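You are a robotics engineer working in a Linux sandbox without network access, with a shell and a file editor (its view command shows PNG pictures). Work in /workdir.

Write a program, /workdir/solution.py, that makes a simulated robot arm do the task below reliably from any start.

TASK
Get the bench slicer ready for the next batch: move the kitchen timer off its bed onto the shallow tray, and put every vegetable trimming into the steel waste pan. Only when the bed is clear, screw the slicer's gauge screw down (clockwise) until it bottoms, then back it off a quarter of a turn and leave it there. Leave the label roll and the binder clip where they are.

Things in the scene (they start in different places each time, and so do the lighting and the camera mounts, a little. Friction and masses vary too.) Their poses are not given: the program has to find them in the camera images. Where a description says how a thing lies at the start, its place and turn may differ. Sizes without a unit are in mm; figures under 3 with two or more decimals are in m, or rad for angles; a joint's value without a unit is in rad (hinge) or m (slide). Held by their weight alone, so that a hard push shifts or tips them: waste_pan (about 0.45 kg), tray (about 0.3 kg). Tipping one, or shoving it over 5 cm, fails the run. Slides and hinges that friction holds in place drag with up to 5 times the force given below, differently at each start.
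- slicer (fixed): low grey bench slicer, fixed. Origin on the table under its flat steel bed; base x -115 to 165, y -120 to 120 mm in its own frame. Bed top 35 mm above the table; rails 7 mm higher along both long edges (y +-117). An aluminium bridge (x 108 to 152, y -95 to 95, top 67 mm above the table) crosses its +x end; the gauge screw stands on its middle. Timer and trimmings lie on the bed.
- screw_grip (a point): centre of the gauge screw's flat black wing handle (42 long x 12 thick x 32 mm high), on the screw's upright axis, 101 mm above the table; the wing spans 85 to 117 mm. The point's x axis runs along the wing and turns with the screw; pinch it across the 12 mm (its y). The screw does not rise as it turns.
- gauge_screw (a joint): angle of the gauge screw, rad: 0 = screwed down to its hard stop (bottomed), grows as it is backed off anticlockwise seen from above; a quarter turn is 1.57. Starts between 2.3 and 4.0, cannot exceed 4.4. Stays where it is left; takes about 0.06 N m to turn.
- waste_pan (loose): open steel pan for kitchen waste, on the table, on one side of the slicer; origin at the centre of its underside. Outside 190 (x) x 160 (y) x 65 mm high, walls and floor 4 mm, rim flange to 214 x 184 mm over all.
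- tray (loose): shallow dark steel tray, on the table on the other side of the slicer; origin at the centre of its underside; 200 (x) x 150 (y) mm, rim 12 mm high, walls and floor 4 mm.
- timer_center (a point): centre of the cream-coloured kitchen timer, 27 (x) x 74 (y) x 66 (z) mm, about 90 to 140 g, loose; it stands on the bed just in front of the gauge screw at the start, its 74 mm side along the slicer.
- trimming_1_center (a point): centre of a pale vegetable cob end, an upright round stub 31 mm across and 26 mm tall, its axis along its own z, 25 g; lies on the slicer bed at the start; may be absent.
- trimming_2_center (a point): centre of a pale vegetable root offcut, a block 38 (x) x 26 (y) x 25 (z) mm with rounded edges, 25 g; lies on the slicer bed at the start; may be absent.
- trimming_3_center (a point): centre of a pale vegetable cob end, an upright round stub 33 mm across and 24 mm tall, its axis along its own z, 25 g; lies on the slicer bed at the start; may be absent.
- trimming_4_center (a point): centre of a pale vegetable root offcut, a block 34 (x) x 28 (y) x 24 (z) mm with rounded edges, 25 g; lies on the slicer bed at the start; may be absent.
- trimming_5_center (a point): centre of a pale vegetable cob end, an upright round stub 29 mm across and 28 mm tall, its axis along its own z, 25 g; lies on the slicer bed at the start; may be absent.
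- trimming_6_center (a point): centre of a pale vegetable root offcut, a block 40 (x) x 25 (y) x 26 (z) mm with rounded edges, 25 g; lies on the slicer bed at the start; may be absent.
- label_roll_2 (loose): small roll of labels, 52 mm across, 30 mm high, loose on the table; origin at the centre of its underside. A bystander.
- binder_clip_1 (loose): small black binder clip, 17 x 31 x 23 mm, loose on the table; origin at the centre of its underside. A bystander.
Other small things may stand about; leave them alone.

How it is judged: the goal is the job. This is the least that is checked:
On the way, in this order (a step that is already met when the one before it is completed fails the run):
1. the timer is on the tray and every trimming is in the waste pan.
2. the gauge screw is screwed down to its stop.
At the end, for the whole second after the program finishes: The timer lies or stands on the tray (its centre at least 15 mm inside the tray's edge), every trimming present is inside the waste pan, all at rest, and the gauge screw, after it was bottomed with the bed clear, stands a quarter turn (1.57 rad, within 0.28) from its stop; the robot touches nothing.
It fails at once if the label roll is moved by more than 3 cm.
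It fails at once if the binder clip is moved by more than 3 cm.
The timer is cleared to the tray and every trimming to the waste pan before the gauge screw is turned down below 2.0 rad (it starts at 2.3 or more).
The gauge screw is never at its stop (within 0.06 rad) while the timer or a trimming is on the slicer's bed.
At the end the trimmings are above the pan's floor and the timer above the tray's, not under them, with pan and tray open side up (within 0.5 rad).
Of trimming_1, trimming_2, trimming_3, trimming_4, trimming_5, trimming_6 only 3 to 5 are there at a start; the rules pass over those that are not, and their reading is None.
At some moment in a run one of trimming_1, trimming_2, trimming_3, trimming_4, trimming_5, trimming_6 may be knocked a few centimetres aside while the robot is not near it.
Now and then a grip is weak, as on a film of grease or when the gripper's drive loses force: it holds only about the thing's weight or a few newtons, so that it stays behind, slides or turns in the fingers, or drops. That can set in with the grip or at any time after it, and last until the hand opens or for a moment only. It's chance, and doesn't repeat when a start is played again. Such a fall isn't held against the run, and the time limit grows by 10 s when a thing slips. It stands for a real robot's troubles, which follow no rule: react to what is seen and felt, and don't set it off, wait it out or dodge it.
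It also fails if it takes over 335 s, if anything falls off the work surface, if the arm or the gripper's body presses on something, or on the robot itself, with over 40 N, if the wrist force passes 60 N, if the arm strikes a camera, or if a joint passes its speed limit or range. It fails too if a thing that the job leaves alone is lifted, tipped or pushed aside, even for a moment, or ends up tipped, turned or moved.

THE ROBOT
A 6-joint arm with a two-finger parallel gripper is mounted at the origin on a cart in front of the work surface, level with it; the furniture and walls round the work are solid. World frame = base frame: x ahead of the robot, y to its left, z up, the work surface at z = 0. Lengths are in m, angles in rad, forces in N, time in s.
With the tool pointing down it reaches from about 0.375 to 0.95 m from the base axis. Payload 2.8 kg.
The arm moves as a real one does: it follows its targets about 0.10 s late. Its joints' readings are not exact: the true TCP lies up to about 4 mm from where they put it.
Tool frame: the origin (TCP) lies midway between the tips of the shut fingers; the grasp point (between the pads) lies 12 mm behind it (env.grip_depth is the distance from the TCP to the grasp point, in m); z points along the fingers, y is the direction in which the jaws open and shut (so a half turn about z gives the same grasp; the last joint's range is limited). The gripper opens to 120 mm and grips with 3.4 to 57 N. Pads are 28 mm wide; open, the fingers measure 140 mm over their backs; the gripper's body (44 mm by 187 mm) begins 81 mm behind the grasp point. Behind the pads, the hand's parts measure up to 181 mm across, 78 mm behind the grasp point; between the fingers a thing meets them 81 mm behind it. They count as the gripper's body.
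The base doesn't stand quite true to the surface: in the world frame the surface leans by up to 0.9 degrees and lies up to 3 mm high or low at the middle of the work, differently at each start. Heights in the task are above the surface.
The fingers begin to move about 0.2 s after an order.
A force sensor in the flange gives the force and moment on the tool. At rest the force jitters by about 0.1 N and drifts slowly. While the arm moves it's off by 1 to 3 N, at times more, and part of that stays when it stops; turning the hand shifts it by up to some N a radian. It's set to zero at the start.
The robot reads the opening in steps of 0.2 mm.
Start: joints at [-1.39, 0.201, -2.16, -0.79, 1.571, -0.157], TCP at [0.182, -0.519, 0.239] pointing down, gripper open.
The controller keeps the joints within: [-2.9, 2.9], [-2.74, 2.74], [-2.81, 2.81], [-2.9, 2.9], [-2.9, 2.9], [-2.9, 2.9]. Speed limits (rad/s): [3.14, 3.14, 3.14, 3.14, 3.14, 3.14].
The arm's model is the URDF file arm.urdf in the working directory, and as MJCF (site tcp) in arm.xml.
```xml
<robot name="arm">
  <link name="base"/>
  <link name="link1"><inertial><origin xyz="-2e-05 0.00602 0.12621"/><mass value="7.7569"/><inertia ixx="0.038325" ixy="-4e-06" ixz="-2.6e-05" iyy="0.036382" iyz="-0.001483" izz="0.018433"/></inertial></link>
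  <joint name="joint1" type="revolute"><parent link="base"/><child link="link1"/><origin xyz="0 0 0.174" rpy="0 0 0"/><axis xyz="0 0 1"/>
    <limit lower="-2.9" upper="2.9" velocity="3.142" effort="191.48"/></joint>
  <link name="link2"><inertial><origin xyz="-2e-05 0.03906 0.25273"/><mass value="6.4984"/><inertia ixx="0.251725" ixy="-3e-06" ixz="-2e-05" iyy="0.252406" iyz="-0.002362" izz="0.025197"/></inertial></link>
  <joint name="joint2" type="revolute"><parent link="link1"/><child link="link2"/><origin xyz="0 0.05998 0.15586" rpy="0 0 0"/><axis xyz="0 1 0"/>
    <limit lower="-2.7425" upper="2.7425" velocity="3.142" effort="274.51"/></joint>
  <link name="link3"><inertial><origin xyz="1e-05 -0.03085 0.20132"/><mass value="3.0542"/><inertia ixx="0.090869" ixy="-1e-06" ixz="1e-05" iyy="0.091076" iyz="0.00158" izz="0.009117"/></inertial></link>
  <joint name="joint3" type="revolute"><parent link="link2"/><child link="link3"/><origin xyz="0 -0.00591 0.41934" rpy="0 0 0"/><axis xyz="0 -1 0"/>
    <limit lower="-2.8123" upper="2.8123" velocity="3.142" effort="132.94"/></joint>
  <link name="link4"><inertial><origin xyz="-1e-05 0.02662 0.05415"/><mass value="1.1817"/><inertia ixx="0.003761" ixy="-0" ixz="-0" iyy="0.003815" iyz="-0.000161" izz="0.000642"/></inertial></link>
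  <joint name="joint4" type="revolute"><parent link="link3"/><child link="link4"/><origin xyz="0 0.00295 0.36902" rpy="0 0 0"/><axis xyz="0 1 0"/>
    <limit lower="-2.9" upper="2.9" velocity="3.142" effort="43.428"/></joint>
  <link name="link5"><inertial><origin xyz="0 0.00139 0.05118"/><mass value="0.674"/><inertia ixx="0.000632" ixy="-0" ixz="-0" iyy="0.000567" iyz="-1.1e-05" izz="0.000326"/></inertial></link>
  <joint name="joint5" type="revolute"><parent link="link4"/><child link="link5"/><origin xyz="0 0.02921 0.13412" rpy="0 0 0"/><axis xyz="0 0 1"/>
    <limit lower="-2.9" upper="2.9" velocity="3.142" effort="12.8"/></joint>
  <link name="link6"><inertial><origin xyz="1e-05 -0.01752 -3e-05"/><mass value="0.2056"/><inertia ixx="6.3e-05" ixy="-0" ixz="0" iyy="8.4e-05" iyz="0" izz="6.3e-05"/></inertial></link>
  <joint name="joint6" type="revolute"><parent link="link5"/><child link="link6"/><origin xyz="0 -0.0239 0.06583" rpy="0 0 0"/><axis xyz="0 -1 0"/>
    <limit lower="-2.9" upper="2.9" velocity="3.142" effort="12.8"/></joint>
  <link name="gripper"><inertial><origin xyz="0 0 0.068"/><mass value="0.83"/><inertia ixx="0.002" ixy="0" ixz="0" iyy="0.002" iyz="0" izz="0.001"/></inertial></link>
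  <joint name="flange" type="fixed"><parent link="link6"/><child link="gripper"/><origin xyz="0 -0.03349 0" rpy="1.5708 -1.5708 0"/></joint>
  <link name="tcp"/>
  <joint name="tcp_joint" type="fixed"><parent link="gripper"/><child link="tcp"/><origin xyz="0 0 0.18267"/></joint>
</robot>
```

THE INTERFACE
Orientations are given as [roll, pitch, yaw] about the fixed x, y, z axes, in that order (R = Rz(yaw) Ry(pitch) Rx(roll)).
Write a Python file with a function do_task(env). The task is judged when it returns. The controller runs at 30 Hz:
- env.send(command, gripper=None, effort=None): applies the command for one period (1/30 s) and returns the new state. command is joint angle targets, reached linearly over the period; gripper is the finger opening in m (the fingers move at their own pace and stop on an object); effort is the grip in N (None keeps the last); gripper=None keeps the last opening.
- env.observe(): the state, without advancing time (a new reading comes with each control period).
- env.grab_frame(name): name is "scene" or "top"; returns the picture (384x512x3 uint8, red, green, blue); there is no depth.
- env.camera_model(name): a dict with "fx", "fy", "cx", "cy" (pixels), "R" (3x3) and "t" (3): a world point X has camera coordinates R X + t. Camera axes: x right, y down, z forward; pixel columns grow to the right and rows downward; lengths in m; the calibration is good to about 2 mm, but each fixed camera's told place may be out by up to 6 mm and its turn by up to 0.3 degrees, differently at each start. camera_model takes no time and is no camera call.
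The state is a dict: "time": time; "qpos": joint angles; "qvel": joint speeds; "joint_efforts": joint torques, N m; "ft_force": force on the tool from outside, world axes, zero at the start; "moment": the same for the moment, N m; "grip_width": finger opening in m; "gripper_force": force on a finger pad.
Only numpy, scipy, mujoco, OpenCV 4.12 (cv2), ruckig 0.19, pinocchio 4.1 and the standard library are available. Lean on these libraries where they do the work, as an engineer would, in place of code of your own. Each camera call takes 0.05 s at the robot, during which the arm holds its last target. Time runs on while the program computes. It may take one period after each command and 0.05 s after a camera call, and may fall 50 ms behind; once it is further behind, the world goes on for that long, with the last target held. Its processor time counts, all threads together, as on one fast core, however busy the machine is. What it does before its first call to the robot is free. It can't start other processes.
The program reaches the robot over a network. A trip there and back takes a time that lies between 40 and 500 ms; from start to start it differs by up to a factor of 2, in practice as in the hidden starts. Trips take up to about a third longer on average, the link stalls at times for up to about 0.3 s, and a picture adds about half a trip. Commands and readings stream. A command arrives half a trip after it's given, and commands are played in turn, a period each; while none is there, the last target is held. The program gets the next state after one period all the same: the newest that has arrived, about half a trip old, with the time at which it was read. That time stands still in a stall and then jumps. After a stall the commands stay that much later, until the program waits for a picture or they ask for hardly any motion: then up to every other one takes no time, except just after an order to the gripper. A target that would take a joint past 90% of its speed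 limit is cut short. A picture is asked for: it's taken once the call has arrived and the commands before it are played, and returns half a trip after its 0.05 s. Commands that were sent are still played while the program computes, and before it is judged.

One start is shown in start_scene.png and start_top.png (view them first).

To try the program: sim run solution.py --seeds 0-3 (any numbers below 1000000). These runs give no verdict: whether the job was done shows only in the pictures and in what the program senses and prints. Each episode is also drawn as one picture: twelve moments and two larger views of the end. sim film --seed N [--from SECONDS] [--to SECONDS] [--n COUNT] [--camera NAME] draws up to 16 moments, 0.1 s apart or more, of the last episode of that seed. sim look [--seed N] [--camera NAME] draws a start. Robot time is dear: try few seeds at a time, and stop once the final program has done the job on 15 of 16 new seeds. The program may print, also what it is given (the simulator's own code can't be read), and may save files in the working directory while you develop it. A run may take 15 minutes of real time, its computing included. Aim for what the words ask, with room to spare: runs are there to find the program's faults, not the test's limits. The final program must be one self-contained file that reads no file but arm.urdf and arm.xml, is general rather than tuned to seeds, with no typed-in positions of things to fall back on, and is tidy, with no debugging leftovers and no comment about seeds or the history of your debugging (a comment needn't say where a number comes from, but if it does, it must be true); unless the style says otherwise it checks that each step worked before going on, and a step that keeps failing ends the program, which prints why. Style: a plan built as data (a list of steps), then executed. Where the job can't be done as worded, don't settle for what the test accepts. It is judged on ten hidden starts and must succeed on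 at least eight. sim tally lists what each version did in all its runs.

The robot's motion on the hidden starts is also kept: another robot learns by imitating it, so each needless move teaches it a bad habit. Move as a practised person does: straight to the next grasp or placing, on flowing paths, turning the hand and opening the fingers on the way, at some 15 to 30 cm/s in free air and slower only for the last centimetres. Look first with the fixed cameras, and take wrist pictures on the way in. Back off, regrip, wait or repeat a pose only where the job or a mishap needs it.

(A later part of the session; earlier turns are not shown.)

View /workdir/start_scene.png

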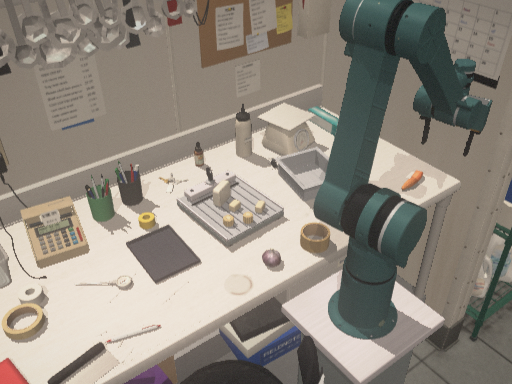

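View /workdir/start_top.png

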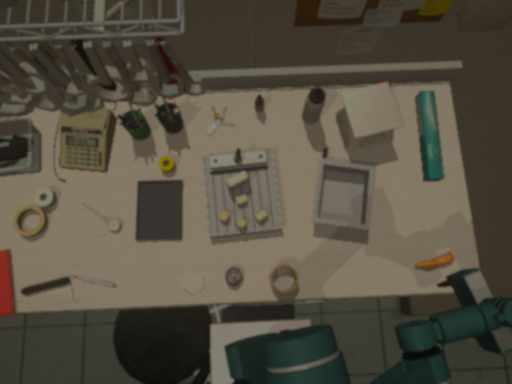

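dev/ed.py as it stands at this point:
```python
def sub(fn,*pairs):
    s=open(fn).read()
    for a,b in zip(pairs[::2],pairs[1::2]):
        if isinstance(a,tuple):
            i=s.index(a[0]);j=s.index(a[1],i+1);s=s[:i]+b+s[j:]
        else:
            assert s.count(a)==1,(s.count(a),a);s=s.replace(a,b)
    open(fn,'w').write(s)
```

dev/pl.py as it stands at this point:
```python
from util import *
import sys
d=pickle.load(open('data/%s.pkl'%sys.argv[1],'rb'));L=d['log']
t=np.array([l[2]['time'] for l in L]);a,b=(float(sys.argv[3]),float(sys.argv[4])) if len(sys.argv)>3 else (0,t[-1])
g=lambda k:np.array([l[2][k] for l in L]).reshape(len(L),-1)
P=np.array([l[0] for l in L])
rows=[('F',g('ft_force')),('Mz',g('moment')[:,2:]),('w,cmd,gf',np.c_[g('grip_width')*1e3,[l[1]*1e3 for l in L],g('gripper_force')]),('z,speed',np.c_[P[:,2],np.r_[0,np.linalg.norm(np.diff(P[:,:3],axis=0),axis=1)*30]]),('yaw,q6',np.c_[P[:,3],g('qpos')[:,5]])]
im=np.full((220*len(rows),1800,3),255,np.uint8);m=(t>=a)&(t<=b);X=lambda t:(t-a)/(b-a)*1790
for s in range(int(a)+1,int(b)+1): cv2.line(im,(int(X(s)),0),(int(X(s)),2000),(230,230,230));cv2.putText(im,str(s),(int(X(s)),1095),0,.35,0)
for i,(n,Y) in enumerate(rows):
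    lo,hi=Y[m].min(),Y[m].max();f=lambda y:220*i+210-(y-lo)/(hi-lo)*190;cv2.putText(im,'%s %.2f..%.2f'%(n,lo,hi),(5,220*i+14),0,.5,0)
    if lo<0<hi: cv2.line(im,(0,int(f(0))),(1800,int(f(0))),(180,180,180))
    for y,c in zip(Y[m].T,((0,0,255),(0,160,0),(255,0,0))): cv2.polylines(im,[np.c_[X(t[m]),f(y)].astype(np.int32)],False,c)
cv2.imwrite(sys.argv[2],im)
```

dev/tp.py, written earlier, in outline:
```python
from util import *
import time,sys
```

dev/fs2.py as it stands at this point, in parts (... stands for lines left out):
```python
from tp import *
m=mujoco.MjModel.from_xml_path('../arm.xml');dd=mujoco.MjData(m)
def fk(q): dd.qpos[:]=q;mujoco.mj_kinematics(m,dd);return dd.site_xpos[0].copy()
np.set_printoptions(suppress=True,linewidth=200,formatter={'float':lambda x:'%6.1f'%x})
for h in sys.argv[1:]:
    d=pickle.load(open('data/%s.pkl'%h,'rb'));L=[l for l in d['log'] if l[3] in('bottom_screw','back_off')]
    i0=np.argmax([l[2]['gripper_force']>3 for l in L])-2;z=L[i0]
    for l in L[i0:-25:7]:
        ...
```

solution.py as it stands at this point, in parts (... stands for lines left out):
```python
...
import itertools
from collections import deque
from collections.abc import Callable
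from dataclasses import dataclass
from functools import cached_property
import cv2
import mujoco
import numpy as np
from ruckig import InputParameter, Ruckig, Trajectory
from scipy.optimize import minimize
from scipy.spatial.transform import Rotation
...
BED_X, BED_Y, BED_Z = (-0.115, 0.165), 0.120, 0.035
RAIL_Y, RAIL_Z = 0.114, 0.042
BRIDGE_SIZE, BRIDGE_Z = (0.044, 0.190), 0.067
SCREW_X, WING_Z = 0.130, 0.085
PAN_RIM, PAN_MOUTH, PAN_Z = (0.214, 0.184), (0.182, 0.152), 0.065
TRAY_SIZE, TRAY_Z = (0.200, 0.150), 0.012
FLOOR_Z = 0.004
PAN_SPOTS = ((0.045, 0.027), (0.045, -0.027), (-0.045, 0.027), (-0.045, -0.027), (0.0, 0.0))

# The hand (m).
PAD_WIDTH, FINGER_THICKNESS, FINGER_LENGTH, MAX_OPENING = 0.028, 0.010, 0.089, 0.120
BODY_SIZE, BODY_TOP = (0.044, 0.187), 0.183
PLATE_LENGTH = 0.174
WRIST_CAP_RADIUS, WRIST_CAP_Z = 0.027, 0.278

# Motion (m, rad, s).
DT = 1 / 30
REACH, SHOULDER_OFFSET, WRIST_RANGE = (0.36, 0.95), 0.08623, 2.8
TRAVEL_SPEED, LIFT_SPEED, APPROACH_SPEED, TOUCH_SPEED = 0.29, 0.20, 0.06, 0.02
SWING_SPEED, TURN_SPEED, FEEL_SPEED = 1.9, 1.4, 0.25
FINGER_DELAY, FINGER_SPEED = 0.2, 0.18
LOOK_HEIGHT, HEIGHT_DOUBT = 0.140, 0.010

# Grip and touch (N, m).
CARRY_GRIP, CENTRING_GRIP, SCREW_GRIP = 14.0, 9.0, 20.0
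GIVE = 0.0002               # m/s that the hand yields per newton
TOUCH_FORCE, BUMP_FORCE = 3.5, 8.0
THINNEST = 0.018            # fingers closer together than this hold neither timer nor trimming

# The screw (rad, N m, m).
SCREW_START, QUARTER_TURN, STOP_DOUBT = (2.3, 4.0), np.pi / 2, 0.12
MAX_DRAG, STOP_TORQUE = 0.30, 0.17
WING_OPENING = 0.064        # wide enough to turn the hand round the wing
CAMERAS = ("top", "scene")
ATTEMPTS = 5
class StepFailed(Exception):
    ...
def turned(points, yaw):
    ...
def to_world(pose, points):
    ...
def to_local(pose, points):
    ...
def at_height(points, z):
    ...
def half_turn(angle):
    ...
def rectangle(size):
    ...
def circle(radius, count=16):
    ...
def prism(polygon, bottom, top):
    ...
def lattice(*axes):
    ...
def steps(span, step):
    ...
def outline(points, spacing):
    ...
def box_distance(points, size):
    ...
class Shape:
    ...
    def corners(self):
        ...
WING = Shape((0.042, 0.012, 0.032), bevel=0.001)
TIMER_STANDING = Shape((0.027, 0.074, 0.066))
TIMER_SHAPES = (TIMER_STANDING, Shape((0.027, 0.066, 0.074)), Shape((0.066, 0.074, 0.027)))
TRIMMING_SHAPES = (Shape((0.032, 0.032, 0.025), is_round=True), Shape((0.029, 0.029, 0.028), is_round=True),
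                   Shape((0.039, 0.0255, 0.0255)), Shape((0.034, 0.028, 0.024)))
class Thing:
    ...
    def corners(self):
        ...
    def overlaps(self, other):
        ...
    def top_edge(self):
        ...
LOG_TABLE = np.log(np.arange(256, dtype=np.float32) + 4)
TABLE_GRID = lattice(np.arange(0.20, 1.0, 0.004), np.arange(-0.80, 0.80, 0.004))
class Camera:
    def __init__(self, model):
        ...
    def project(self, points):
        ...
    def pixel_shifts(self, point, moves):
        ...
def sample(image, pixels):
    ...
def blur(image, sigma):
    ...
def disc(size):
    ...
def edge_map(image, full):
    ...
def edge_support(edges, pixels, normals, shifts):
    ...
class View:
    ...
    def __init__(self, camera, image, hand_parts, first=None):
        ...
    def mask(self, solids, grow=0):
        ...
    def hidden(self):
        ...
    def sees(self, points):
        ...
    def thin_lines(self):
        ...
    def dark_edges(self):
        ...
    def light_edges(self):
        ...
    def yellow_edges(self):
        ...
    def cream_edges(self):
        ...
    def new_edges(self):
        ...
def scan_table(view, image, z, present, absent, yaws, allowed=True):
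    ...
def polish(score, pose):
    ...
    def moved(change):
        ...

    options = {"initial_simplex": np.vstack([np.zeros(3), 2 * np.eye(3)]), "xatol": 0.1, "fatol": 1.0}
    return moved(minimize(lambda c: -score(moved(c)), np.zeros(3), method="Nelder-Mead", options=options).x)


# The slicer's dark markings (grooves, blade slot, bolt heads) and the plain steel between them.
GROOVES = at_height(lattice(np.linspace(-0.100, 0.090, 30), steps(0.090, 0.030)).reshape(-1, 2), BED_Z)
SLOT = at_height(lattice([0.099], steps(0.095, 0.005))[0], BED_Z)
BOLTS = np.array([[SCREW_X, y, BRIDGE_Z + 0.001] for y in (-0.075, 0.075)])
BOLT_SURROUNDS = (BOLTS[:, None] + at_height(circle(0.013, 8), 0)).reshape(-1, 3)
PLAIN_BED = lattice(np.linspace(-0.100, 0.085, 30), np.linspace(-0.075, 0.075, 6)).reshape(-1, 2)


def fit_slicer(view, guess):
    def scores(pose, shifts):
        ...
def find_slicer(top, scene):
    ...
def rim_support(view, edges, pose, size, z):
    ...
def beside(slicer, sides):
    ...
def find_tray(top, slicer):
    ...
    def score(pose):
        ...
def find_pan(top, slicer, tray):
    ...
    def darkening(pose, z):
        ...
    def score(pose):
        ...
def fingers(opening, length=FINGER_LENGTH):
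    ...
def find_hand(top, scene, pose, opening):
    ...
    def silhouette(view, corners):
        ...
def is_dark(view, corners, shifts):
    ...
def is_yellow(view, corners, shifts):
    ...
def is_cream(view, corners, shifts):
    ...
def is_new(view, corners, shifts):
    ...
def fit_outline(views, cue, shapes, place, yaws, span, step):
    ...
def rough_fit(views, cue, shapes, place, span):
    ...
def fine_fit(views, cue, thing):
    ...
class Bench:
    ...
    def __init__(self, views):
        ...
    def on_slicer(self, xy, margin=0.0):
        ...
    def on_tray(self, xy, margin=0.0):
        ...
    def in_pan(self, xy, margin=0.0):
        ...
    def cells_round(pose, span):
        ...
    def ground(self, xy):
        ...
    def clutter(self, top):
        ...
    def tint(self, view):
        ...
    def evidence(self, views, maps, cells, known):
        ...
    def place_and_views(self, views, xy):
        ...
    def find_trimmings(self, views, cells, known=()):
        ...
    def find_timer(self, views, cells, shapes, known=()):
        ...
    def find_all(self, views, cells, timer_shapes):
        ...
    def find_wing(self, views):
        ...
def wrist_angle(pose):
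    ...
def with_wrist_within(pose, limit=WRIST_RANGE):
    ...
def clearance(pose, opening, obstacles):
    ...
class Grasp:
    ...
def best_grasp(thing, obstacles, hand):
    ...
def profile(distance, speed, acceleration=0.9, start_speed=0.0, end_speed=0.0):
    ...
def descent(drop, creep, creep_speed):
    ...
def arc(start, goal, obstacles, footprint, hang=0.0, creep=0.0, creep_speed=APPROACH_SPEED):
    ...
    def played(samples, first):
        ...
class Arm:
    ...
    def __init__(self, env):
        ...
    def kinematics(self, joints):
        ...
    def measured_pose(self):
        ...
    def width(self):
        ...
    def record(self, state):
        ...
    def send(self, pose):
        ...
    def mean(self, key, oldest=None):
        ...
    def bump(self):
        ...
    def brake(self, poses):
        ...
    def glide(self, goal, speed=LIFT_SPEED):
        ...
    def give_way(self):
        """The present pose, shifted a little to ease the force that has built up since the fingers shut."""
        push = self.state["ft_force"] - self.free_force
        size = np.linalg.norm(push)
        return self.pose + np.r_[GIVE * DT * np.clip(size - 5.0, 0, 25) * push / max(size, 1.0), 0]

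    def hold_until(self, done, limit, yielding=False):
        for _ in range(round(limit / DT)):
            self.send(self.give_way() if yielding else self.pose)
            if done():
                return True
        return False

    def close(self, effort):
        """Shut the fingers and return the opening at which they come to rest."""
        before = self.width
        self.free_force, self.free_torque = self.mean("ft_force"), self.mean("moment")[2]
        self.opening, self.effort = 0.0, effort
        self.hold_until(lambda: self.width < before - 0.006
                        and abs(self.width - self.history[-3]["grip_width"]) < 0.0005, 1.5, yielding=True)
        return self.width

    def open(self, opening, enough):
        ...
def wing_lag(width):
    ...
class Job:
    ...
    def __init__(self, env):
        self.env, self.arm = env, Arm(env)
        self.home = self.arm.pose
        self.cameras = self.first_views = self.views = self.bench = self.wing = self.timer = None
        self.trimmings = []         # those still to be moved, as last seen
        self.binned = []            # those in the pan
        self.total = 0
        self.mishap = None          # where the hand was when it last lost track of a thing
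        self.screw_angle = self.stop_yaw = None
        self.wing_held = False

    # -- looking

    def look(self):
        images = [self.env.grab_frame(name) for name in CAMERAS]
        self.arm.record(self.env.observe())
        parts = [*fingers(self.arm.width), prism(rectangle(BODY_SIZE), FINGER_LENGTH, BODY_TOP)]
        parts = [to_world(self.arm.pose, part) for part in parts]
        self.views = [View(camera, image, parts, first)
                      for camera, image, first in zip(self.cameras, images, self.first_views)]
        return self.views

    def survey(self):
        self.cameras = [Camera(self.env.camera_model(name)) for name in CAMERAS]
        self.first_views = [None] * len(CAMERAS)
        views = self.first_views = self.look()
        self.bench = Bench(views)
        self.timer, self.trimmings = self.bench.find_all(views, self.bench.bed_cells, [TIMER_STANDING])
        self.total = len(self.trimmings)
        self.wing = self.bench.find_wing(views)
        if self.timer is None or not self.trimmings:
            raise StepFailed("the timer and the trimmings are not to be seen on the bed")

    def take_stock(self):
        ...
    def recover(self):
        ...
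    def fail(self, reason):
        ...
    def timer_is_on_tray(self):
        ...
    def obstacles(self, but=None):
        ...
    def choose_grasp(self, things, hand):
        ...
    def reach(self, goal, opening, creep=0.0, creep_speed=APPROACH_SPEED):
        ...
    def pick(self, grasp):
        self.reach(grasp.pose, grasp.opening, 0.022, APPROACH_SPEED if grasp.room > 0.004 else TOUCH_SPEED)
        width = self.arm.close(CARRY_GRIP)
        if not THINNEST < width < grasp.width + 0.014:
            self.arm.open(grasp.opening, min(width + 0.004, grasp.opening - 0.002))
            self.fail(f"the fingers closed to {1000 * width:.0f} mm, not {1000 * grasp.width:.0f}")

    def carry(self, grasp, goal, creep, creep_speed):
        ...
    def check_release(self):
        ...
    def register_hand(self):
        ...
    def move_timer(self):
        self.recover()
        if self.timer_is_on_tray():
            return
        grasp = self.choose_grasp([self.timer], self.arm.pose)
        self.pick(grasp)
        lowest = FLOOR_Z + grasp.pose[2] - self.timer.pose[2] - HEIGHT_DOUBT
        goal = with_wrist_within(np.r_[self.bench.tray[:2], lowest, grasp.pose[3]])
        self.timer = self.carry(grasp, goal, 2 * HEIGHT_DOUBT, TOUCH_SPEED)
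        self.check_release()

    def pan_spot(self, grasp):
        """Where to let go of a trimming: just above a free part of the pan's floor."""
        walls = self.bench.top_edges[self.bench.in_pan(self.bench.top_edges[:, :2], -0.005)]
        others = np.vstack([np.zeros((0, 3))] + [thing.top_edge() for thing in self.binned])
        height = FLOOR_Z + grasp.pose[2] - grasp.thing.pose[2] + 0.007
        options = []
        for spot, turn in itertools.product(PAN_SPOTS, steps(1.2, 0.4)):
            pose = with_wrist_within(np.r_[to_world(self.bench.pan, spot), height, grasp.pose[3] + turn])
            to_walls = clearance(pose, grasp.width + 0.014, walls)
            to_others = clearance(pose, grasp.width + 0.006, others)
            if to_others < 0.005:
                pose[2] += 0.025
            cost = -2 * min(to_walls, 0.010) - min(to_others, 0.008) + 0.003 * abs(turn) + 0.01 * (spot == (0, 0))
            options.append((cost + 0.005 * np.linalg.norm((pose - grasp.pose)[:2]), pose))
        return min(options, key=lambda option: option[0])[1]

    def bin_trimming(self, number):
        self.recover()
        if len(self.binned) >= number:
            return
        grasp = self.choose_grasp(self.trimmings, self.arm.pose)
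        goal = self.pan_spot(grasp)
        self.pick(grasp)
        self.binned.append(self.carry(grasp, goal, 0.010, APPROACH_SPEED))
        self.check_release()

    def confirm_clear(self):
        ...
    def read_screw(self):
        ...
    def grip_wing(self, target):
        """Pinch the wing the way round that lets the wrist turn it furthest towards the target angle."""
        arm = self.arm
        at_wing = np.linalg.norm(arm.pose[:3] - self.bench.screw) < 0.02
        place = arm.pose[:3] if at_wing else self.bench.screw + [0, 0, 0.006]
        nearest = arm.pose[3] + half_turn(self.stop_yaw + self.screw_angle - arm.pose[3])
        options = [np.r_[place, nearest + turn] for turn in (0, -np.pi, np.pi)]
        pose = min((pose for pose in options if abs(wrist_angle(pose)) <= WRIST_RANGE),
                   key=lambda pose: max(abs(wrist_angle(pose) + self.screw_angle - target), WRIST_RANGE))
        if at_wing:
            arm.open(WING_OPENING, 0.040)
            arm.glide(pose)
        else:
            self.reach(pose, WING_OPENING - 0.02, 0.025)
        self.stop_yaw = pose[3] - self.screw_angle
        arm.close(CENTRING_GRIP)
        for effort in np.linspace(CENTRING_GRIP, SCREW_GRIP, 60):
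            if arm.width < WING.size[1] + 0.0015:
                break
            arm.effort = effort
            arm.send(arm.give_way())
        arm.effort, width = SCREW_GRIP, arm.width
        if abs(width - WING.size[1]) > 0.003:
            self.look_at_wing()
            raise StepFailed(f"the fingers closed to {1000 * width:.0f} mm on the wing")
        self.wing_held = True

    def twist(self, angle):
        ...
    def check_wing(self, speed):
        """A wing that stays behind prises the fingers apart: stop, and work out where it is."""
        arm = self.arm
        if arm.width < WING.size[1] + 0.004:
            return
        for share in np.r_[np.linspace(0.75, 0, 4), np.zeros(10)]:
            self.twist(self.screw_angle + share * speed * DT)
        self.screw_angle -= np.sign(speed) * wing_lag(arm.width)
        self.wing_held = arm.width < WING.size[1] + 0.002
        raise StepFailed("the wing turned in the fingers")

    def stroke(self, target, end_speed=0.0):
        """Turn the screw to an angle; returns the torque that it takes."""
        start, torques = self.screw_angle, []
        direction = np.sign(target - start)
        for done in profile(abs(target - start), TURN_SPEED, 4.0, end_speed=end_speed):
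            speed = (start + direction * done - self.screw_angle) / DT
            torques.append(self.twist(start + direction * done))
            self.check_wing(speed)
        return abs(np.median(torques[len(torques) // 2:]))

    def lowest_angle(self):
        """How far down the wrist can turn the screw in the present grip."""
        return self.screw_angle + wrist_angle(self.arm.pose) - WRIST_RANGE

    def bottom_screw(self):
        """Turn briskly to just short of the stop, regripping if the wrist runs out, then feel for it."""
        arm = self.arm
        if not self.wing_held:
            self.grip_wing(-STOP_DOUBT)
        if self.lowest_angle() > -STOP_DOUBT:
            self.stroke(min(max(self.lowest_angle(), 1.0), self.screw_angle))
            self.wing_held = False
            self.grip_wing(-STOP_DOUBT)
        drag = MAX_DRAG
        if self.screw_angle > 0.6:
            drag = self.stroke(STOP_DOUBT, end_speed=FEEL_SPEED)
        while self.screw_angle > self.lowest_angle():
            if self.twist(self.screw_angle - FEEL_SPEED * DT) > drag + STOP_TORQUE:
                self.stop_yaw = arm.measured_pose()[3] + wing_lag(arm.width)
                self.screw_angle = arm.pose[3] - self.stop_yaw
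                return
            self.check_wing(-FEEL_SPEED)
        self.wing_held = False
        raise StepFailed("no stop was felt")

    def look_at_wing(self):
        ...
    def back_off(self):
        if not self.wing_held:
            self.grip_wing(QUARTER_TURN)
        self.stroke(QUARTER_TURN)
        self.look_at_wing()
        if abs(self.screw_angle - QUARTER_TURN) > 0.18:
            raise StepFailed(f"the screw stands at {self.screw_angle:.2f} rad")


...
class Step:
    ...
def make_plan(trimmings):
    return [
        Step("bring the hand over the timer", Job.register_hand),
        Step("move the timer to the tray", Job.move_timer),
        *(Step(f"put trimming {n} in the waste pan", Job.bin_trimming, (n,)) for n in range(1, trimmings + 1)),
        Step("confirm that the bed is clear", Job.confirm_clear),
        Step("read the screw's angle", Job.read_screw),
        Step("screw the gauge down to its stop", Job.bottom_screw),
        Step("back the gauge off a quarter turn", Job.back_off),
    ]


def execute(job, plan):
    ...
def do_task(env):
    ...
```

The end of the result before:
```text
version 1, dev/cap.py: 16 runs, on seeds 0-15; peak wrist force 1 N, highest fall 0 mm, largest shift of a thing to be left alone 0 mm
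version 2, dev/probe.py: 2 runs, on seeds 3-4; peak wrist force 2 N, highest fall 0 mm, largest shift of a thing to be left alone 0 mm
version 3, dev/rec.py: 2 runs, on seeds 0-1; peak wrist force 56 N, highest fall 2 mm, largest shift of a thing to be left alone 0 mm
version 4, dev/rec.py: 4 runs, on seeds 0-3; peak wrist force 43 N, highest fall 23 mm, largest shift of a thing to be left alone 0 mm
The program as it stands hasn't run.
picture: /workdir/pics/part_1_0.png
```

```bash
cd /workdir/dev; python3 - <<'E'
from ed import sub
sub('../solution.py',"0.027, 0.278","0.027, 0.276","(0.044, 0.187), 0.183","(0.044, 0.187), 0.181","lattice([0.099]","lattice([0.100]",
"CARRY_GRIP, CENTRING_GRIP, SCREW_GRIP = 14.0, 9.0, 20.0\nGIVE = 0.0002               # m/s that the hand yields per newton",
"""CARRY_GRIP = 14.0
WING_GRIP, FIRM_WING_GRIP = 13.0, 20.0      # a light pinch caps the side force of turning off centre
GIVE, RELAX_TIME = 0.00025, 0.8             # m/s yielded per newton; s for the target to follow the hand""",
'''        return self.pose + np.r_[GIVE * DT * np.clip(size - 5.0, 0, 25) * push / max(size, 1.0), 0]
''','''        if size < 5.0:
            return self.pose
        velocity = GIVE * push * min(size - 5.0, 25.0) / size + (self.measured_pose() - self.pose)[:3] / RELAX_TIME
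        return self.pose + np.r_[velocity * DT, 0]
''',
("    def close(self","    def open("),'''    def close(self, effort, meanwhile=None):
        """Shut the fingers and return the opening at which they come to rest."""
        before = self.width
        self.free_force, self.free_torque = self.mean("ft_force"), self.mean("moment")[2]
        self.opening, self.effort = 0.0, effort
        self.send(self.pose)
        if meanwhile:
            meanwhile()
        self.hold_until(lambda: self.width < before - 0.006
                        and abs(self.width - self.history[-3]["grip_width"]) < 0.0005, 1.5, yielding=True)
        return self.width

''',
("        arm.close(CENTRING_GRIP)","            self.look_at_wing()\n            raise"),'''        width = arm.close(WING_GRIP, meanwhile=None if at_wing else self.look_into_pan)
        if abs(width - WING.size[1]) > 0.0045:
''',"if arm.width < WING.size[1] + 0.004:","if arm.width < WING.size[1] + 0.005:",
'''        while self.screw_angle > self.lowest_angle():''','''        arm.effort = FIRM_WING_GRIP
        while self.screw_angle > self.lowest_angle():''',
"        direction = np.sign(target - start)\n","        direction = np.sign(target - start)\n        self.arm.effort = WING_GRIP\n",
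"QUARTER_TURN) > 0.18","QUARTER_TURN) > 0.25",
("    def look(self)","    def survey"),'''    def picture(self, index):
        image = self.env.grab_frame(CAMERAS[index])
        self.arm.record(self.env.observe())
        parts = [*fingers(self.arm.width), prism(rectangle(BODY_SIZE), FINGER_LENGTH, BODY_TOP)]
        return View(self.cameras[index], image, [to_world(self.arm.pose, part) for part in parts], self.first_views[index])

    def look(self):
        self.views = [self.picture(index) for index in range(len(CAMERAS))]
        return self.views

    def look_into_pan(self):
        """See where the trimmings in the pan have come to lie, so as not to land the next one on them."""
        if not self.binned:
            return
        cells = to_world(self.bench.pan, lattice(steps(0.080, 0.004), steps(0.064, 0.004)))
        self.seen_in_pan = self.bench.find_trimmings([self.picture(CAMERAS.index("top"))], cells)
        if len(self.seen_in_pan) == len(self.binned):
            self.binned = list(self.seen_in_pan)

''',"        self.total = 0\n","        self.seen_in_pan = []\n        self.total = 0\n",
"self.arm.close(CARRY_GRIP)","self.arm.close(CARRY_GRIP, meanwhile=self.look_into_pan)",
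"arm.close(WING_GRIP, meanwhile=None if at_wing else self.look_into_pan)","arm.close(WING_GRIP)",
'''        goal = self.pan_spot(grasp)
        self.pick(grasp)
        self.binned.append(self.carry(grasp, goal, 0.010, APPROACH_SPEED))''','''        self.pick(grasp)
        self.binned.append(self.carry(grasp, self.pan_spot(grasp), 0.012, APPROACH_SPEED))''',
"for thing in self.binned])\n        height","for thing in self.binned + self.seen_in_pan])\n        height",
("PAN_SPOTS =","\n\n# The hand"),"PAN_SPOTS = tuple(itertools.product((-0.046, 0.0, 0.046), (-0.028, 0.0, 0.028)))",
("        for spot, turn in","        return min(options"),'''        for spot, turn in itertools.product(PAN_SPOTS, steps(0.8, 0.4)):
            pose = with_wrist_within(np.r_[to_world(self.bench.pan, spot), height, grasp.pose[3] + turn])
            to_walls = clearance(pose, grasp.width + 0.014, walls)
            to_others = clearance(pose, grasp.width + 0.006, others)
            if to_others < 0.006:
                pose[2] += 0.025
            room = 2 * min(to_walls, 0.010) + min(to_others, 0.009)
            travel = 0.003 * abs(turn) + 0.005 * np.linalg.norm((pose - grasp.pose)[:2])
            options.append((travel - room - 0.1 * np.hypot(*spot), pose))       # corners first
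''')
sub('wrap.txt',"a[0].room*1e3))","a[0].room*1e3)+' p%d/%d'%(len(self.seen_in_pan),len(self.binned)))")
E
python3 tp.py 0 16 | tail -3; cd ..; cat solution.py dev/wrap.txt > dev/rec.py; sim run dev/rec.py --seeds 3-8 | grep -v drawn
```

```text
[[ 1.29658448e+02  6.04129156e-02]
 [ 1.30992129e+02 -2.45675278e-01]] [[0.72527508 0.84404874]
 [1.00646069 1.01289432]]
seed 3: ran (52.08 s, 0.98 s of it while the program computed)
  peaks (forces smoothed over 0.04 s; joint_speed as a share of its limit): {'wrist_N': 35.93, 'joint_speed': 0.6}
  printed:
    4.3 n 4 offset [0.2 0.  7. ]
    6.0 w74/74 r12 p0/0 dz9; 12.5 w26/26 r12 p0/0 dz-0; 19.0 w33/32 r12 p1/1 dz-0; 25.2 w34/34 r12 p2/2 dz-0; 32.2 w31/32 r12 p3/3 dz-0;
    35.9 screw 3.71 47.4 stop -0.006 give [-5.3  0.2]
    Done: timer on the tray, 4 trimmings in the pan, screw at 1.54 rad.
    ID 893ebb
seed 4: ran (44.46 s, 0.85 s of it while the program computed)
  peaks (forces smoothed over 0.04 s; joint_speed as a share of its limit): {'wrist_N': 17.84, 'joint_speed': 0.6}
  printed:
    4.6 n 3 offset [-2.   2.8 -0.8]
    6.2 w74/74 r12 p0/0 dz11; 12.3 w31/32 r12 p0/0 dz-0; 18.4 w29/29 r12 p1/1 dz-0; 24.6 w28/28 r12 p2/2 dz-0;
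    28.1 screw 3.92 39.7 stop -0.006 give [3.2 0.8]
    Done: timer on the tray, 3 trimmings in the pan, screw at 1.65 rad.
    ID 50a831
seed 5: ran (49.46 s, 0.78 s of it while the program computed)
  peaks (forces smoothed over 0.04 s; joint_speed as a share of its limit): {'wrist_N': 22.05, 'joint_speed': 0.6}
  printed:
    5.1 n 4 offset [0.2 2.5 3.3]
    6.7 w74/74 r12 p0/0 dz7; 13.3 w29/29 r12 p0/0 dz-0; 18.6 w33/32 r12 p1/1 dz-0; 24.2 w29/28 r12 p2/2 dz-0; 30.2 w38/34 r12 p3/3 dz-0;
    33.5 screw 3.07 44.6 stop -0.014 give [0. 0.]
    Done: timer on the tray, 4 trimmings in the pan, screw at 1.58 rad.
    ID dcbf51
seed 6: ran (40.75 s, 0.78 s of it while the program computed)
  peaks (forces smoothed over 0.04 s; joint_speed as a share of its limit): {'wrist_N': 37.09, 'joint_speed': 0.7}
  printed:
    4.5 n 3 offset [3.3 2.  3.5]
    6.1 w74/74 r12 p0/0 dz10; 13.0 w33/32 r12 p0/0 dz-0; 18.9 w29/29 r12 p1/1 dz-0; 25.3 w28/28 r12 p2/2 dz-0;
    28.6 screw 2.67 36.0 stop -0.017 give [-5.4  0.6]
    Done: timer on the tray, 3 trimmings in the pan, screw at 1.72 rad.
    ID 81d553
seed 7: ran (55.32 s, 1.17 s of it while the program computed)
  peaks (forces smoothed over 0.04 s; joint_speed as a share of its limit): {'wrist_N': 41.18, 'joint_speed': 0.6}
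  printed:
    4.7 n 4 offset [-2.   4.5  1. ]
    put trimming 4 in the waste pan: the fingers closed to 0 mm, not 34
    6.3 w74/74 r12 p0/0 dz13; 13.4 w29/29 r12 p0/0 dz-0; 19.6 w25/26 r12 p1/1 dz0; 25.5 w31/32 r12 p2/2 dz-0; 35.5 w35/34 r12 p3/3 dz-0;
    38.8 screw 3.20 screw the gauge down to its stop: the wing turned in the fingers
    50.5 stop -0.016 give [-5.4 -0.1]
    Done: timer on the tray, 4 trimmings in the pan, screw at 1.42 rad.
    ID efb971
seed 8: ran (44.47 s, 0.89 s of it while the program computed)
  peaks (forces smoothed over 0.04 s; joint_speed as a share of its limit): {'wrist_N': 15.61, 'joint_speed': 0.6}
  printed:
    5.1 n 3 offset [ 3.3 -1.5  3.5]
    6.7 w74/74 r12 p0/0 dz12; 14.9 w29/29 r12 p0/0 dz-0; 20.2 w33/32 r12 p1/1 dz-0; 25.6 w26/26 r12 p2/2 dz-0;
    28.7 screw 3.00 39.4 stop -0.024 give [-0.4 -0.2]
    Done: timer on the tray, 3 trimmings in the pan, screw at 1.67 rad.
    ID 0a870d
6 run
```

```bash
cd /workdir/dev; python3 pl.py efb971 /tmp/b.png 26 54; python3 fs2.py 81d553 | cut -c1-90; cat > replay.py <<'E'
from tp import *
# draws every recorded look of a run with what is found in it
d=pickle.load(open('data/%s.pkl'%sys.argv[1],'rb'));C=dict((n,Camera(d['cam'][n])) for n in CAMERAS);S=d['shots']
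def view(s,first=None):
    parts=[*fingers(s[3]['grip_width']),prism(rectangle(BODY_SIZE),FINGER_LENGTH,BODY_TOP)]
    return View(C[s[0]],s[1],[to_world(s[2],p) for p in parts],first)
F=[view(s) for s in S[:2]];b=Bench(F);A=[];a,z=map(float,sys.argv[2:4])
for i in range(len(S)-1):
    if S[i+1][0]!='scene' or not a<=S[i][3]['time']<=z: continue
    V=[view(s,f) for s,f in zip(S[i:i+2],F)]
    tr=b.find_trimmings(V,b.cells_round(b.slicer,.65));tm=b.find_timer(V,b.cells_round((b.slicer+b.tray)/2,.27),TIMER_SHAPES,[t for t in tr if t.score>.56])
    print('%.1f'%S[i][3]['time'],tm and (tm.pose.round(3),tm.shape.size,'%.2f'%tm.score),['%.0f,%.0f:%.2f'%(*(t.pose[:2]*1e3),t.score) for t in tr])
    P=[t.corners() for t in tr+[tm] if t];ims=[]
    for v,s,box,g in zip(V,S[i:i+2],([100,120,450,300],[120,130,400,310]),(1.6,1)):
        im=cv2.convertScaleAbs(s[1],alpha=g);im[v.hidden,2]=160;ims.append(draw(im,v.camera,P,1.5,np.array(box)))
    A.append(np.hstack(ims))
mont(A,2,'/tmp/a.png')
E
python3 replay.py efb971 0 99
```

View /tmp/a.png

View /tmp/b.png

```text
33.0  2.62 [  -0.0   -0.0    0.0] [  -0.2   -1.0    0.1] [  -3.3   -1.5    2.5] [  -0.4   
33.3  2.62 [  -0.0   -0.0    0.0] [  -0.2   -1.0    0.1] [  -3.7   -1.9    2.7] [  -0.2   
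33.5  2.51 [  -0.1   -0.2    0.0] [  -0.3   -1.1    0.1] [  -5.3   -1.5    3.9] [  -0.3   
33.7  2.22 [  -0.4   -0.5    0.1] [  -0.6   -1.6    0.1] [ -11.2   -2.0    8.4] [  -0.6   
34.0  1.90 [  -1.1   -0.8    0.5] [  -1.1   -1.9    0.0] [ -20.2    0.1   16.8] [  -1.2   
34.2  1.58 [  -2.1   -1.1    1.1] [  -1.5   -2.0   -0.0] [ -29.2    0.5   22.8] [  -1.5   
34.4  1.25 [  -3.0   -1.3    1.5] [  -1.7   -2.1   -0.1] [ -29.4    2.3   22.3] [  -1.9   
34.7  0.94 [  -3.9   -1.2    1.7] [  -2.7   -1.4   -0.6] [ -25.9    5.3   19.1] [  -1.8   
34.9  0.61 [  -4.6   -1.0    1.8] [  -3.2   -1.0   -0.5] [ -20.3    5.2   15.7] [  -1.7   
35.1  0.29 [  -5.1   -0.7    1.7] [  -3.4   -0.5   -0.5] [ -15.5    7.3   10.8] [  -1.6   
35.4  0.10 [  -5.2   -0.3    1.5] [  -3.5   -0.2   -0.5] [ -13.3    7.6   10.1] [  -1.5   
35.6  0.03 [  -5.3    0.1    1.3] [  -3.5   -0.1   -0.5] [ -13.1    7.5    9.4] [  -1.4   
35.8 -0.02 [  -5.3    0.4    1.1] [  -3.5    0.0   -0.5] [ -13.3    8.0    9.8] [  -1.4   
36.1 -0.08 [  -5.4    0.6    0.9] [  -3.5    0.1   -0.5] [ -13.0    8.6    9.1] [  -1.2   
36.3 -0.13 [  -5.3    0.8    0.8] [  -3.3    0.1   -0.4] [ -10.2    7.9    4.8] [  -1.3   
36.5 -0.05 [  -5.1    0.9    0.5] [  -3.1    0.1   -0.4] [  -7.0    7.3    2.1] [  -1.6   
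36.8  0.20 [  -4.8    0.8    0.3] [  -3.0   -0.2   -0.4] [  -6.7    6.0    1.2] [  -1.8   
37.0  0.54 [  -4.5    0.7    0.0] [  -2.9   -0.5   -0.4] [  -4.9    3.6   -0.1] [  -2.0   
37.2  0.84 [  -4.1    0.4   -0.1] [  -2.8   -0.8   -0.4] [  -1.6    1.8   -3.9] [  -2.2   
37.5  1.19 [  -3.8    0.1   -0.4] [  -2.5   -1.0   -0.4] [   3.3   -1.0   -8.3] [  -2.3   
37.7  1.43 [  -3.2   -0.2   -0.7] [  -2.3   -1.1   -0.3] [   8.0   -1.3  -11.0] [  -2.4   
37.9  1.49 [  -3.2   -0.2   -0.7] [  -2.2   -1.1   -0.3] [   7.3   -1.1   -9.0] [  -2.4   
0.2 (array([0.59 , 0.031, 0.035, 0.12 ]), (0.027, 0.074, 0.066), '0.71') ['473,108:0.85', '449,23:0.88', '515,79:0.65', '525,-14:0.73']
4.4 (array([0.589, 0.031, 0.035, 0.12 ]), (0.027, 0.074, 0.066), '0.71') ['476,106:0.83', '450,22:0.87', '517,78:0.58', '525,-13:0.77']
9.3 None ['473,108:0.82', '449,23:0.89', '525,-14:0.57']
10.8 (array([0.489, 0.287, 0.004, 0.08 ]), (0.027, 0.074, 0.066), '0.52') ['473,108:0.85', '449,23:0.88', '515,79:0.65', '525,-14:0.73', '814,271:0.46']
16.5 (array([0.486, 0.29 , 0.004, 0.12 ]), (0.027, 0.066, 0.074), '0.79') ['449,23:0.88', '525,-14:0.73', '515,78:0.72']
22.2 (array([0.486, 0.29 , 0.004, 0.12 ]), (0.027, 0.066, 0.074), '0.79') ['546,-284:0.92', '449,23:0.88', '515,79:0.72']
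28.3 (array([0.486, 0.29 , 0.004, 0.12 ]), (0.027, 0.066, 0.074), '0.79') ['546,-284:0.64', '515,78:0.72']
33.6 (array([0.486, 0.29 , 0.004, 0.12 ]), (0.027, 0.066, 0.074), '0.79') ['460,-352:0.92', '459,-301:0.77', '467,54:0.64']
38.6 (array([0.486, 0.29 , 0.004, 0.12 ]), (0.027, 0.066, 0.074), '0.79') ['460,-356:0.56']
53.7 (array([0.488, 0.29 , 0.004, 0.142]), (0.027, 0.074, 0.066), '0.76') ['460,-352:0.92', '551,-335:0.77', '547,-285:0.47', '459,-301:0.77']
```

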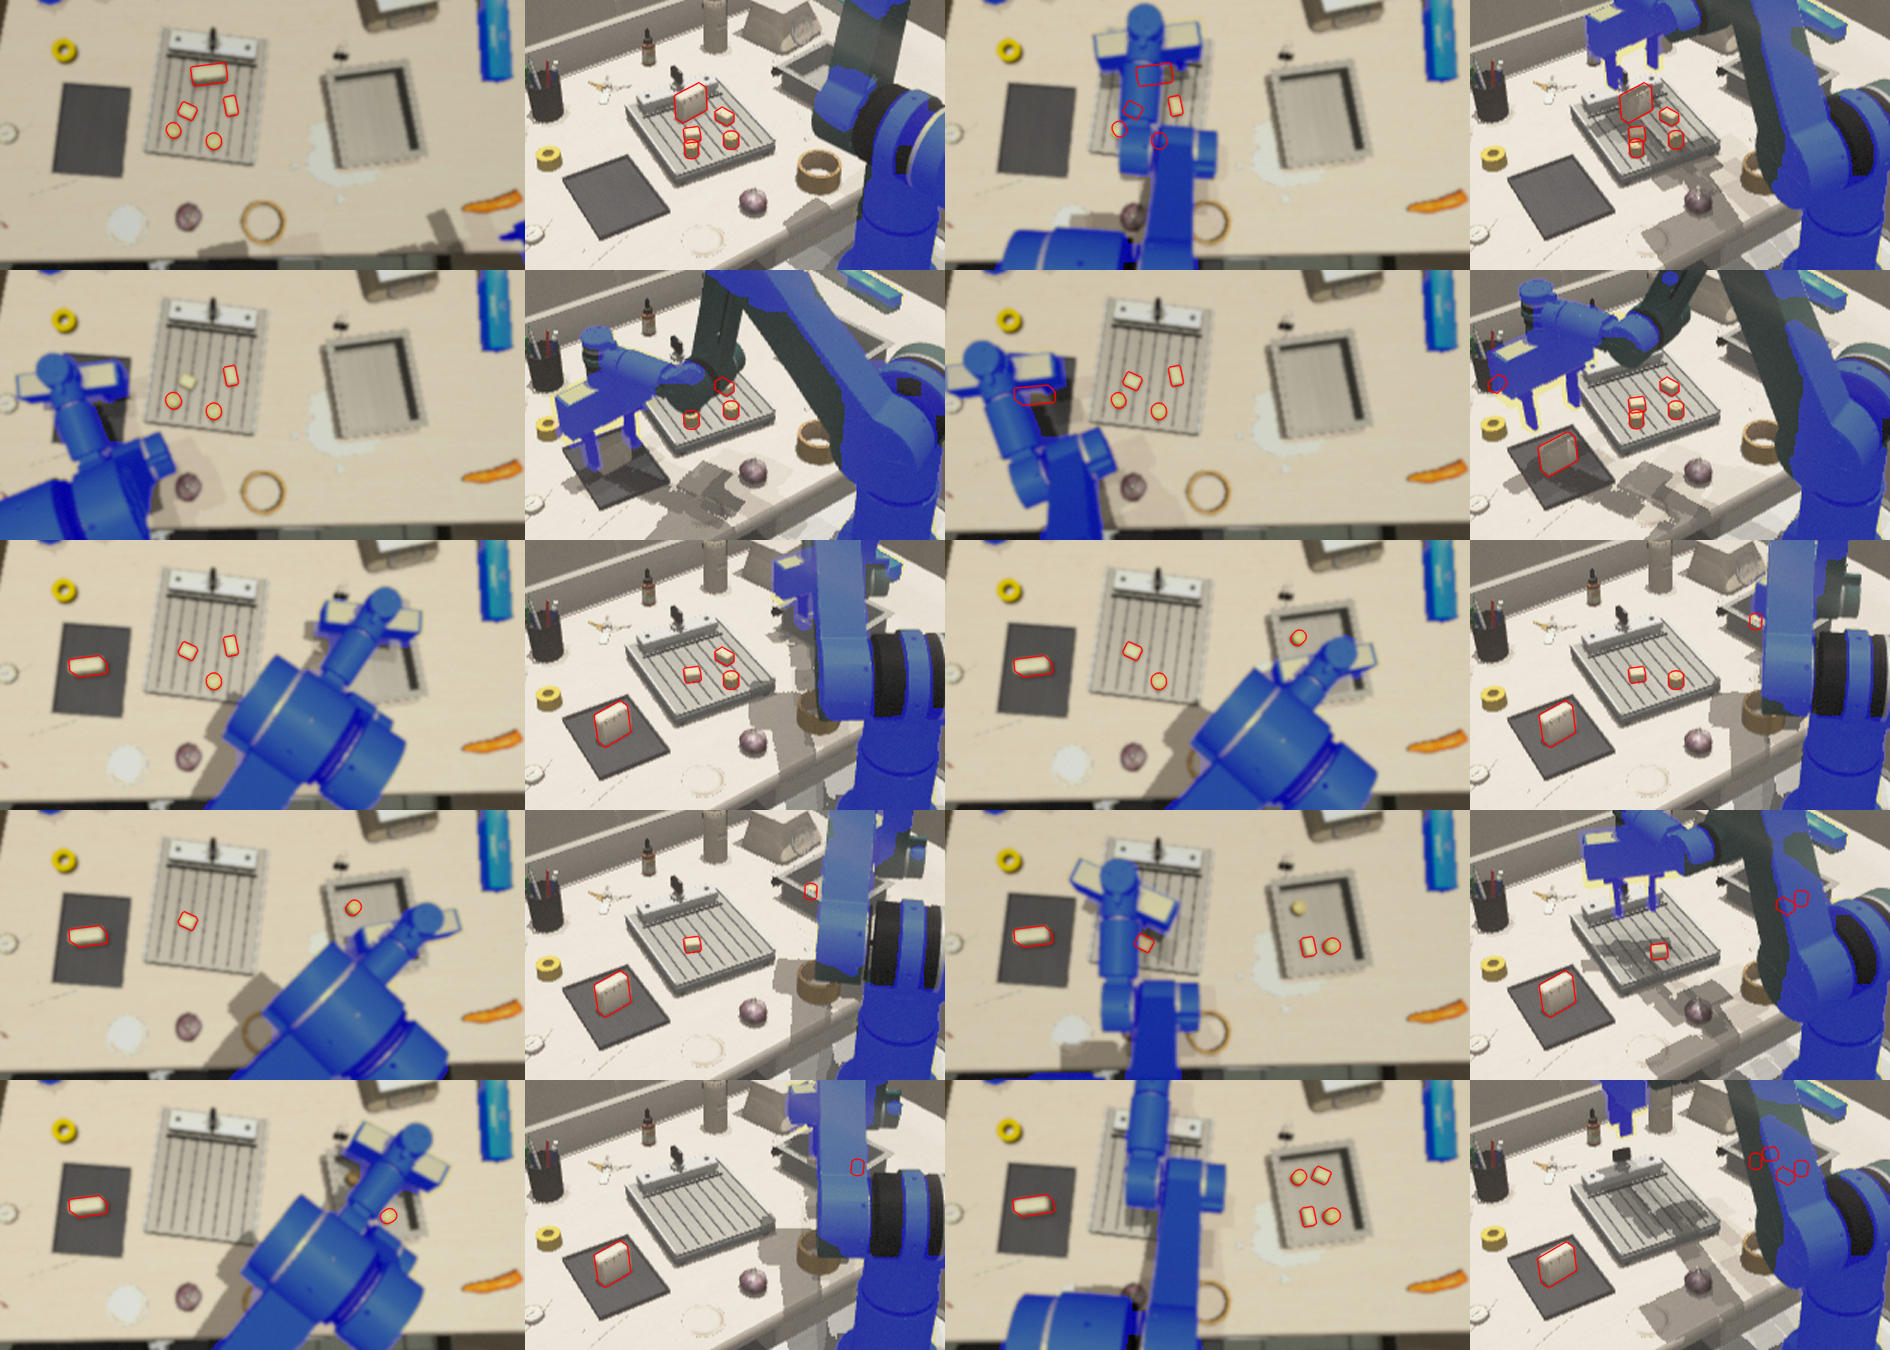

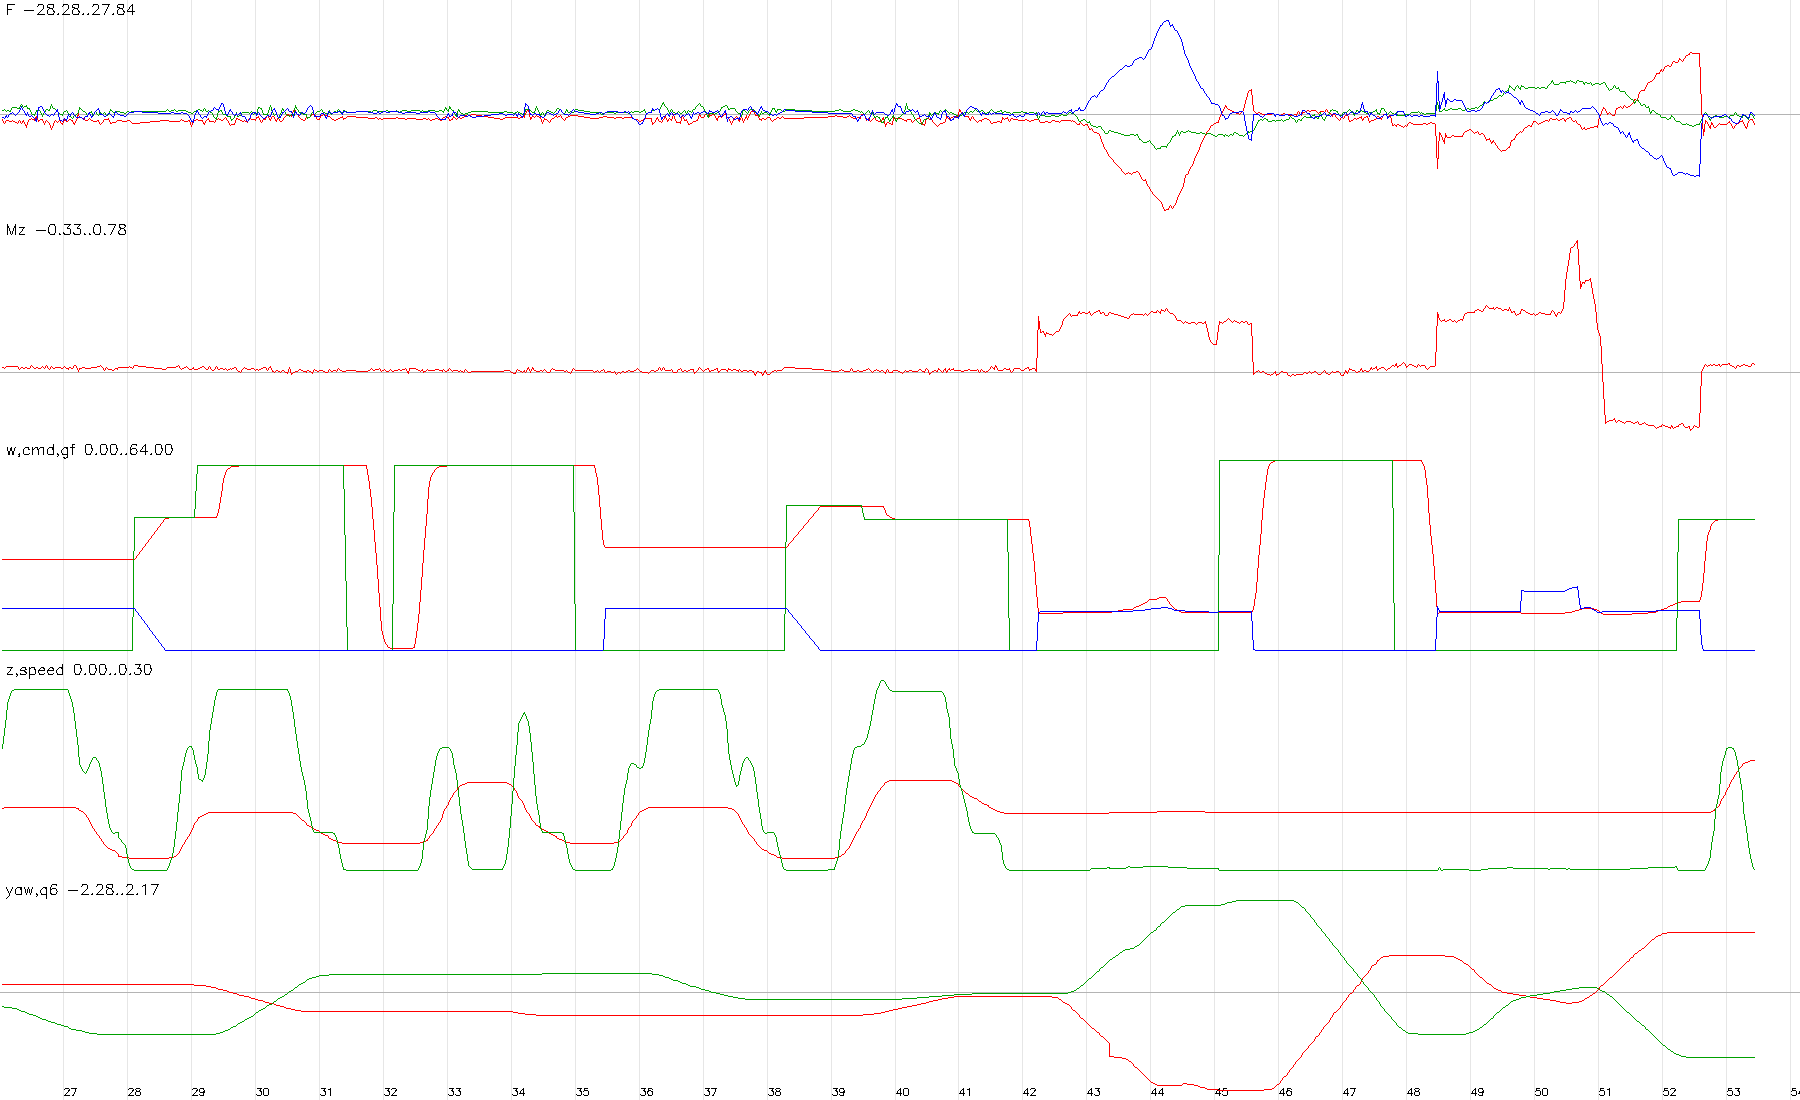

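```bash
cd /workdir/dev; cat > fs3.py <<'E'
from tp import *
m=mujoco.MjModel.from_xml_path('../arm.xml');dd=mujoco.MjData(m)
def fk(q): dd.qpos[:]=q;mujoco.mj_kinematics(m,dd);return dd.site_xpos[0]-.012*dd.site_xmat[0].reshape(3,3)[:,2]
np.set_printoptions(suppress=True,linewidth=200,formatter={'float':lambda x:'%5.1f'%x});R=[]
for h,d in load():
    L=[l[2] for l in d.get('log',[]) if l[3] in('bottom_screw','back_off') and l[2]['gripper_force']>3 and l[2]['grip_width']<.0127]
    if not L: continue
    y=np.array([s['qpos'][0]-s['qpos'][5] for s in L]);N=np.c_[-np.sin(y),np.cos(y)];P=np.array([fk(s['qpos'])[:2] for s in L]);F=np.array([s['ft_force'][:2] for s in L])
    c=np.linalg.lstsq(N,(N*P).sum(1),rcond=None)[0];rms=np.std(N@c-(N*P).sum(1))*1e3
    C=[Camera(d['cam'][n]) for n in CAMERAS];S=d['shots'];V0=[View(k,s[1],[]) for k,s in zip(C,S)];b=Bench(V0);w=b.find_wing(V0)
    top,sc=[View(k,s[1],[]) for k,s in zip(C,S[2:])];p=S[3][2].copy();p[:3]=fk(S[3][3]['qpos'])-[0,0,.012];op=S[3][3]['grip_width']
    true=b.screw[:2]-c[:2];o,_=find_hand(top,sc,p,op)
    out=top.camera.pixel_shifts(p[:3],turned([.01,0,0],p[3]));out/=np.linalg.norm(out);mv=o+lattice(steps(.007,.00025),[0.],[0.]).reshape(-1,3);e=[]
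    def one(parts,sel,sg):
        t=0
        for q in parts:
            px,n=outline(top.camera.project(to_world(p,q)),.5);k=sel(px,n);t=t+sg*edge_support(top.dark_edges,px[k],n[k],top.camera.pixel_shifts(p[:3]+q.mean(0),mv)).mean(1)
        e.append(mv[t.argmax(),0]-true[0])
    far=lambda px:np.linalg.norm(px-px.mean(0),axis=1)>18
    one([at_height(circle(WRIST_CAP_RADIUS,32),WRIST_CAP_Z)],lambda px,n:n@out<-.7,1)
    one([at_height(rectangle((.044,.174)),BODY_TOP)],lambda px,n:(n@out>.7)&far(px),-1)
    one([at_height(rectangle((.044,.174)),.1)],lambda px,n:(n@out>.7)&far(px),1)
    one(fingers(op),lambda px,n:n@out>.7,1)
    r=np.r_[o,o[:2]-true,(w.pose[:2]-b.screw[:2]),e]*1e3;R.append(r);print(h,'%.2f'%rms,r)
print('            off(3) err(2) wing(2) cap plate bottom tips\nmean       ',np.mean(R,0),'\nstd        ',np.std(R,0));print(np.corrcoef(np.array(R).T)[3])
E
python3 fs3.py
```

```text
526f57 0.11 [ -0.5   2.3   1.5  -1.0   0.4  -0.4  -0.1   1.0  -1.5  -2.5  -2.8]
d0a78c 0.09 [  1.0   7.2   2.8  -0.2   0.5  -0.4   0.4   1.5  -1.0  -1.2   1.3]
9c66df 0.14 [ -3.3   8.5   1.8   1.3  -1.1   0.8  -0.4   2.0   0.5   0.0   0.8]
81d553 0.15 [  3.3   2.0   3.5  -2.0   0.1   0.4  -0.4   0.2  -2.3  -4.0  -3.8]
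50a831 0.09 [ -2.0   2.8  -0.8   2.1   0.3   0.4   1.2   3.1   1.1   2.1   4.1]
893ebb 0.13 [  0.2   0.0   6.2  -2.9   1.2  -0.8   0.0   0.3  -1.9  -4.9  -2.7]
dcbf51 0.02 [  0.2   2.5   3.3   0.2  -0.0  -0.4   1.2   1.2  -1.5  -1.3   7.2]
0a870d 0.02 [  3.3  -1.5   3.3  -0.3  -0.5   0.4   0.0   1.7  -1.0  -2.3  -1.8]
efb971 0.14 [ -2.0   4.5   1.0  -2.3  -0.0   0.0  -0.8  -1.5  -4.0  -4.8  -2.5]
            off(3) err(2) wing(2) cap plate bottom tips
mean        [  0.0   3.1   2.5  -0.6   0.1  -0.0   0.1   1.1  -1.3  -2.1  -0.0] 
std         [  2.1   3.0   1.8   1.6   0.6   0.5   0.7   1.2   1.4   2.2   3.5]
[ -0.4   0.4  -0.6   1.0  -0.5   0.5   0.6   0.9   0.9   1.0   0.7]
```

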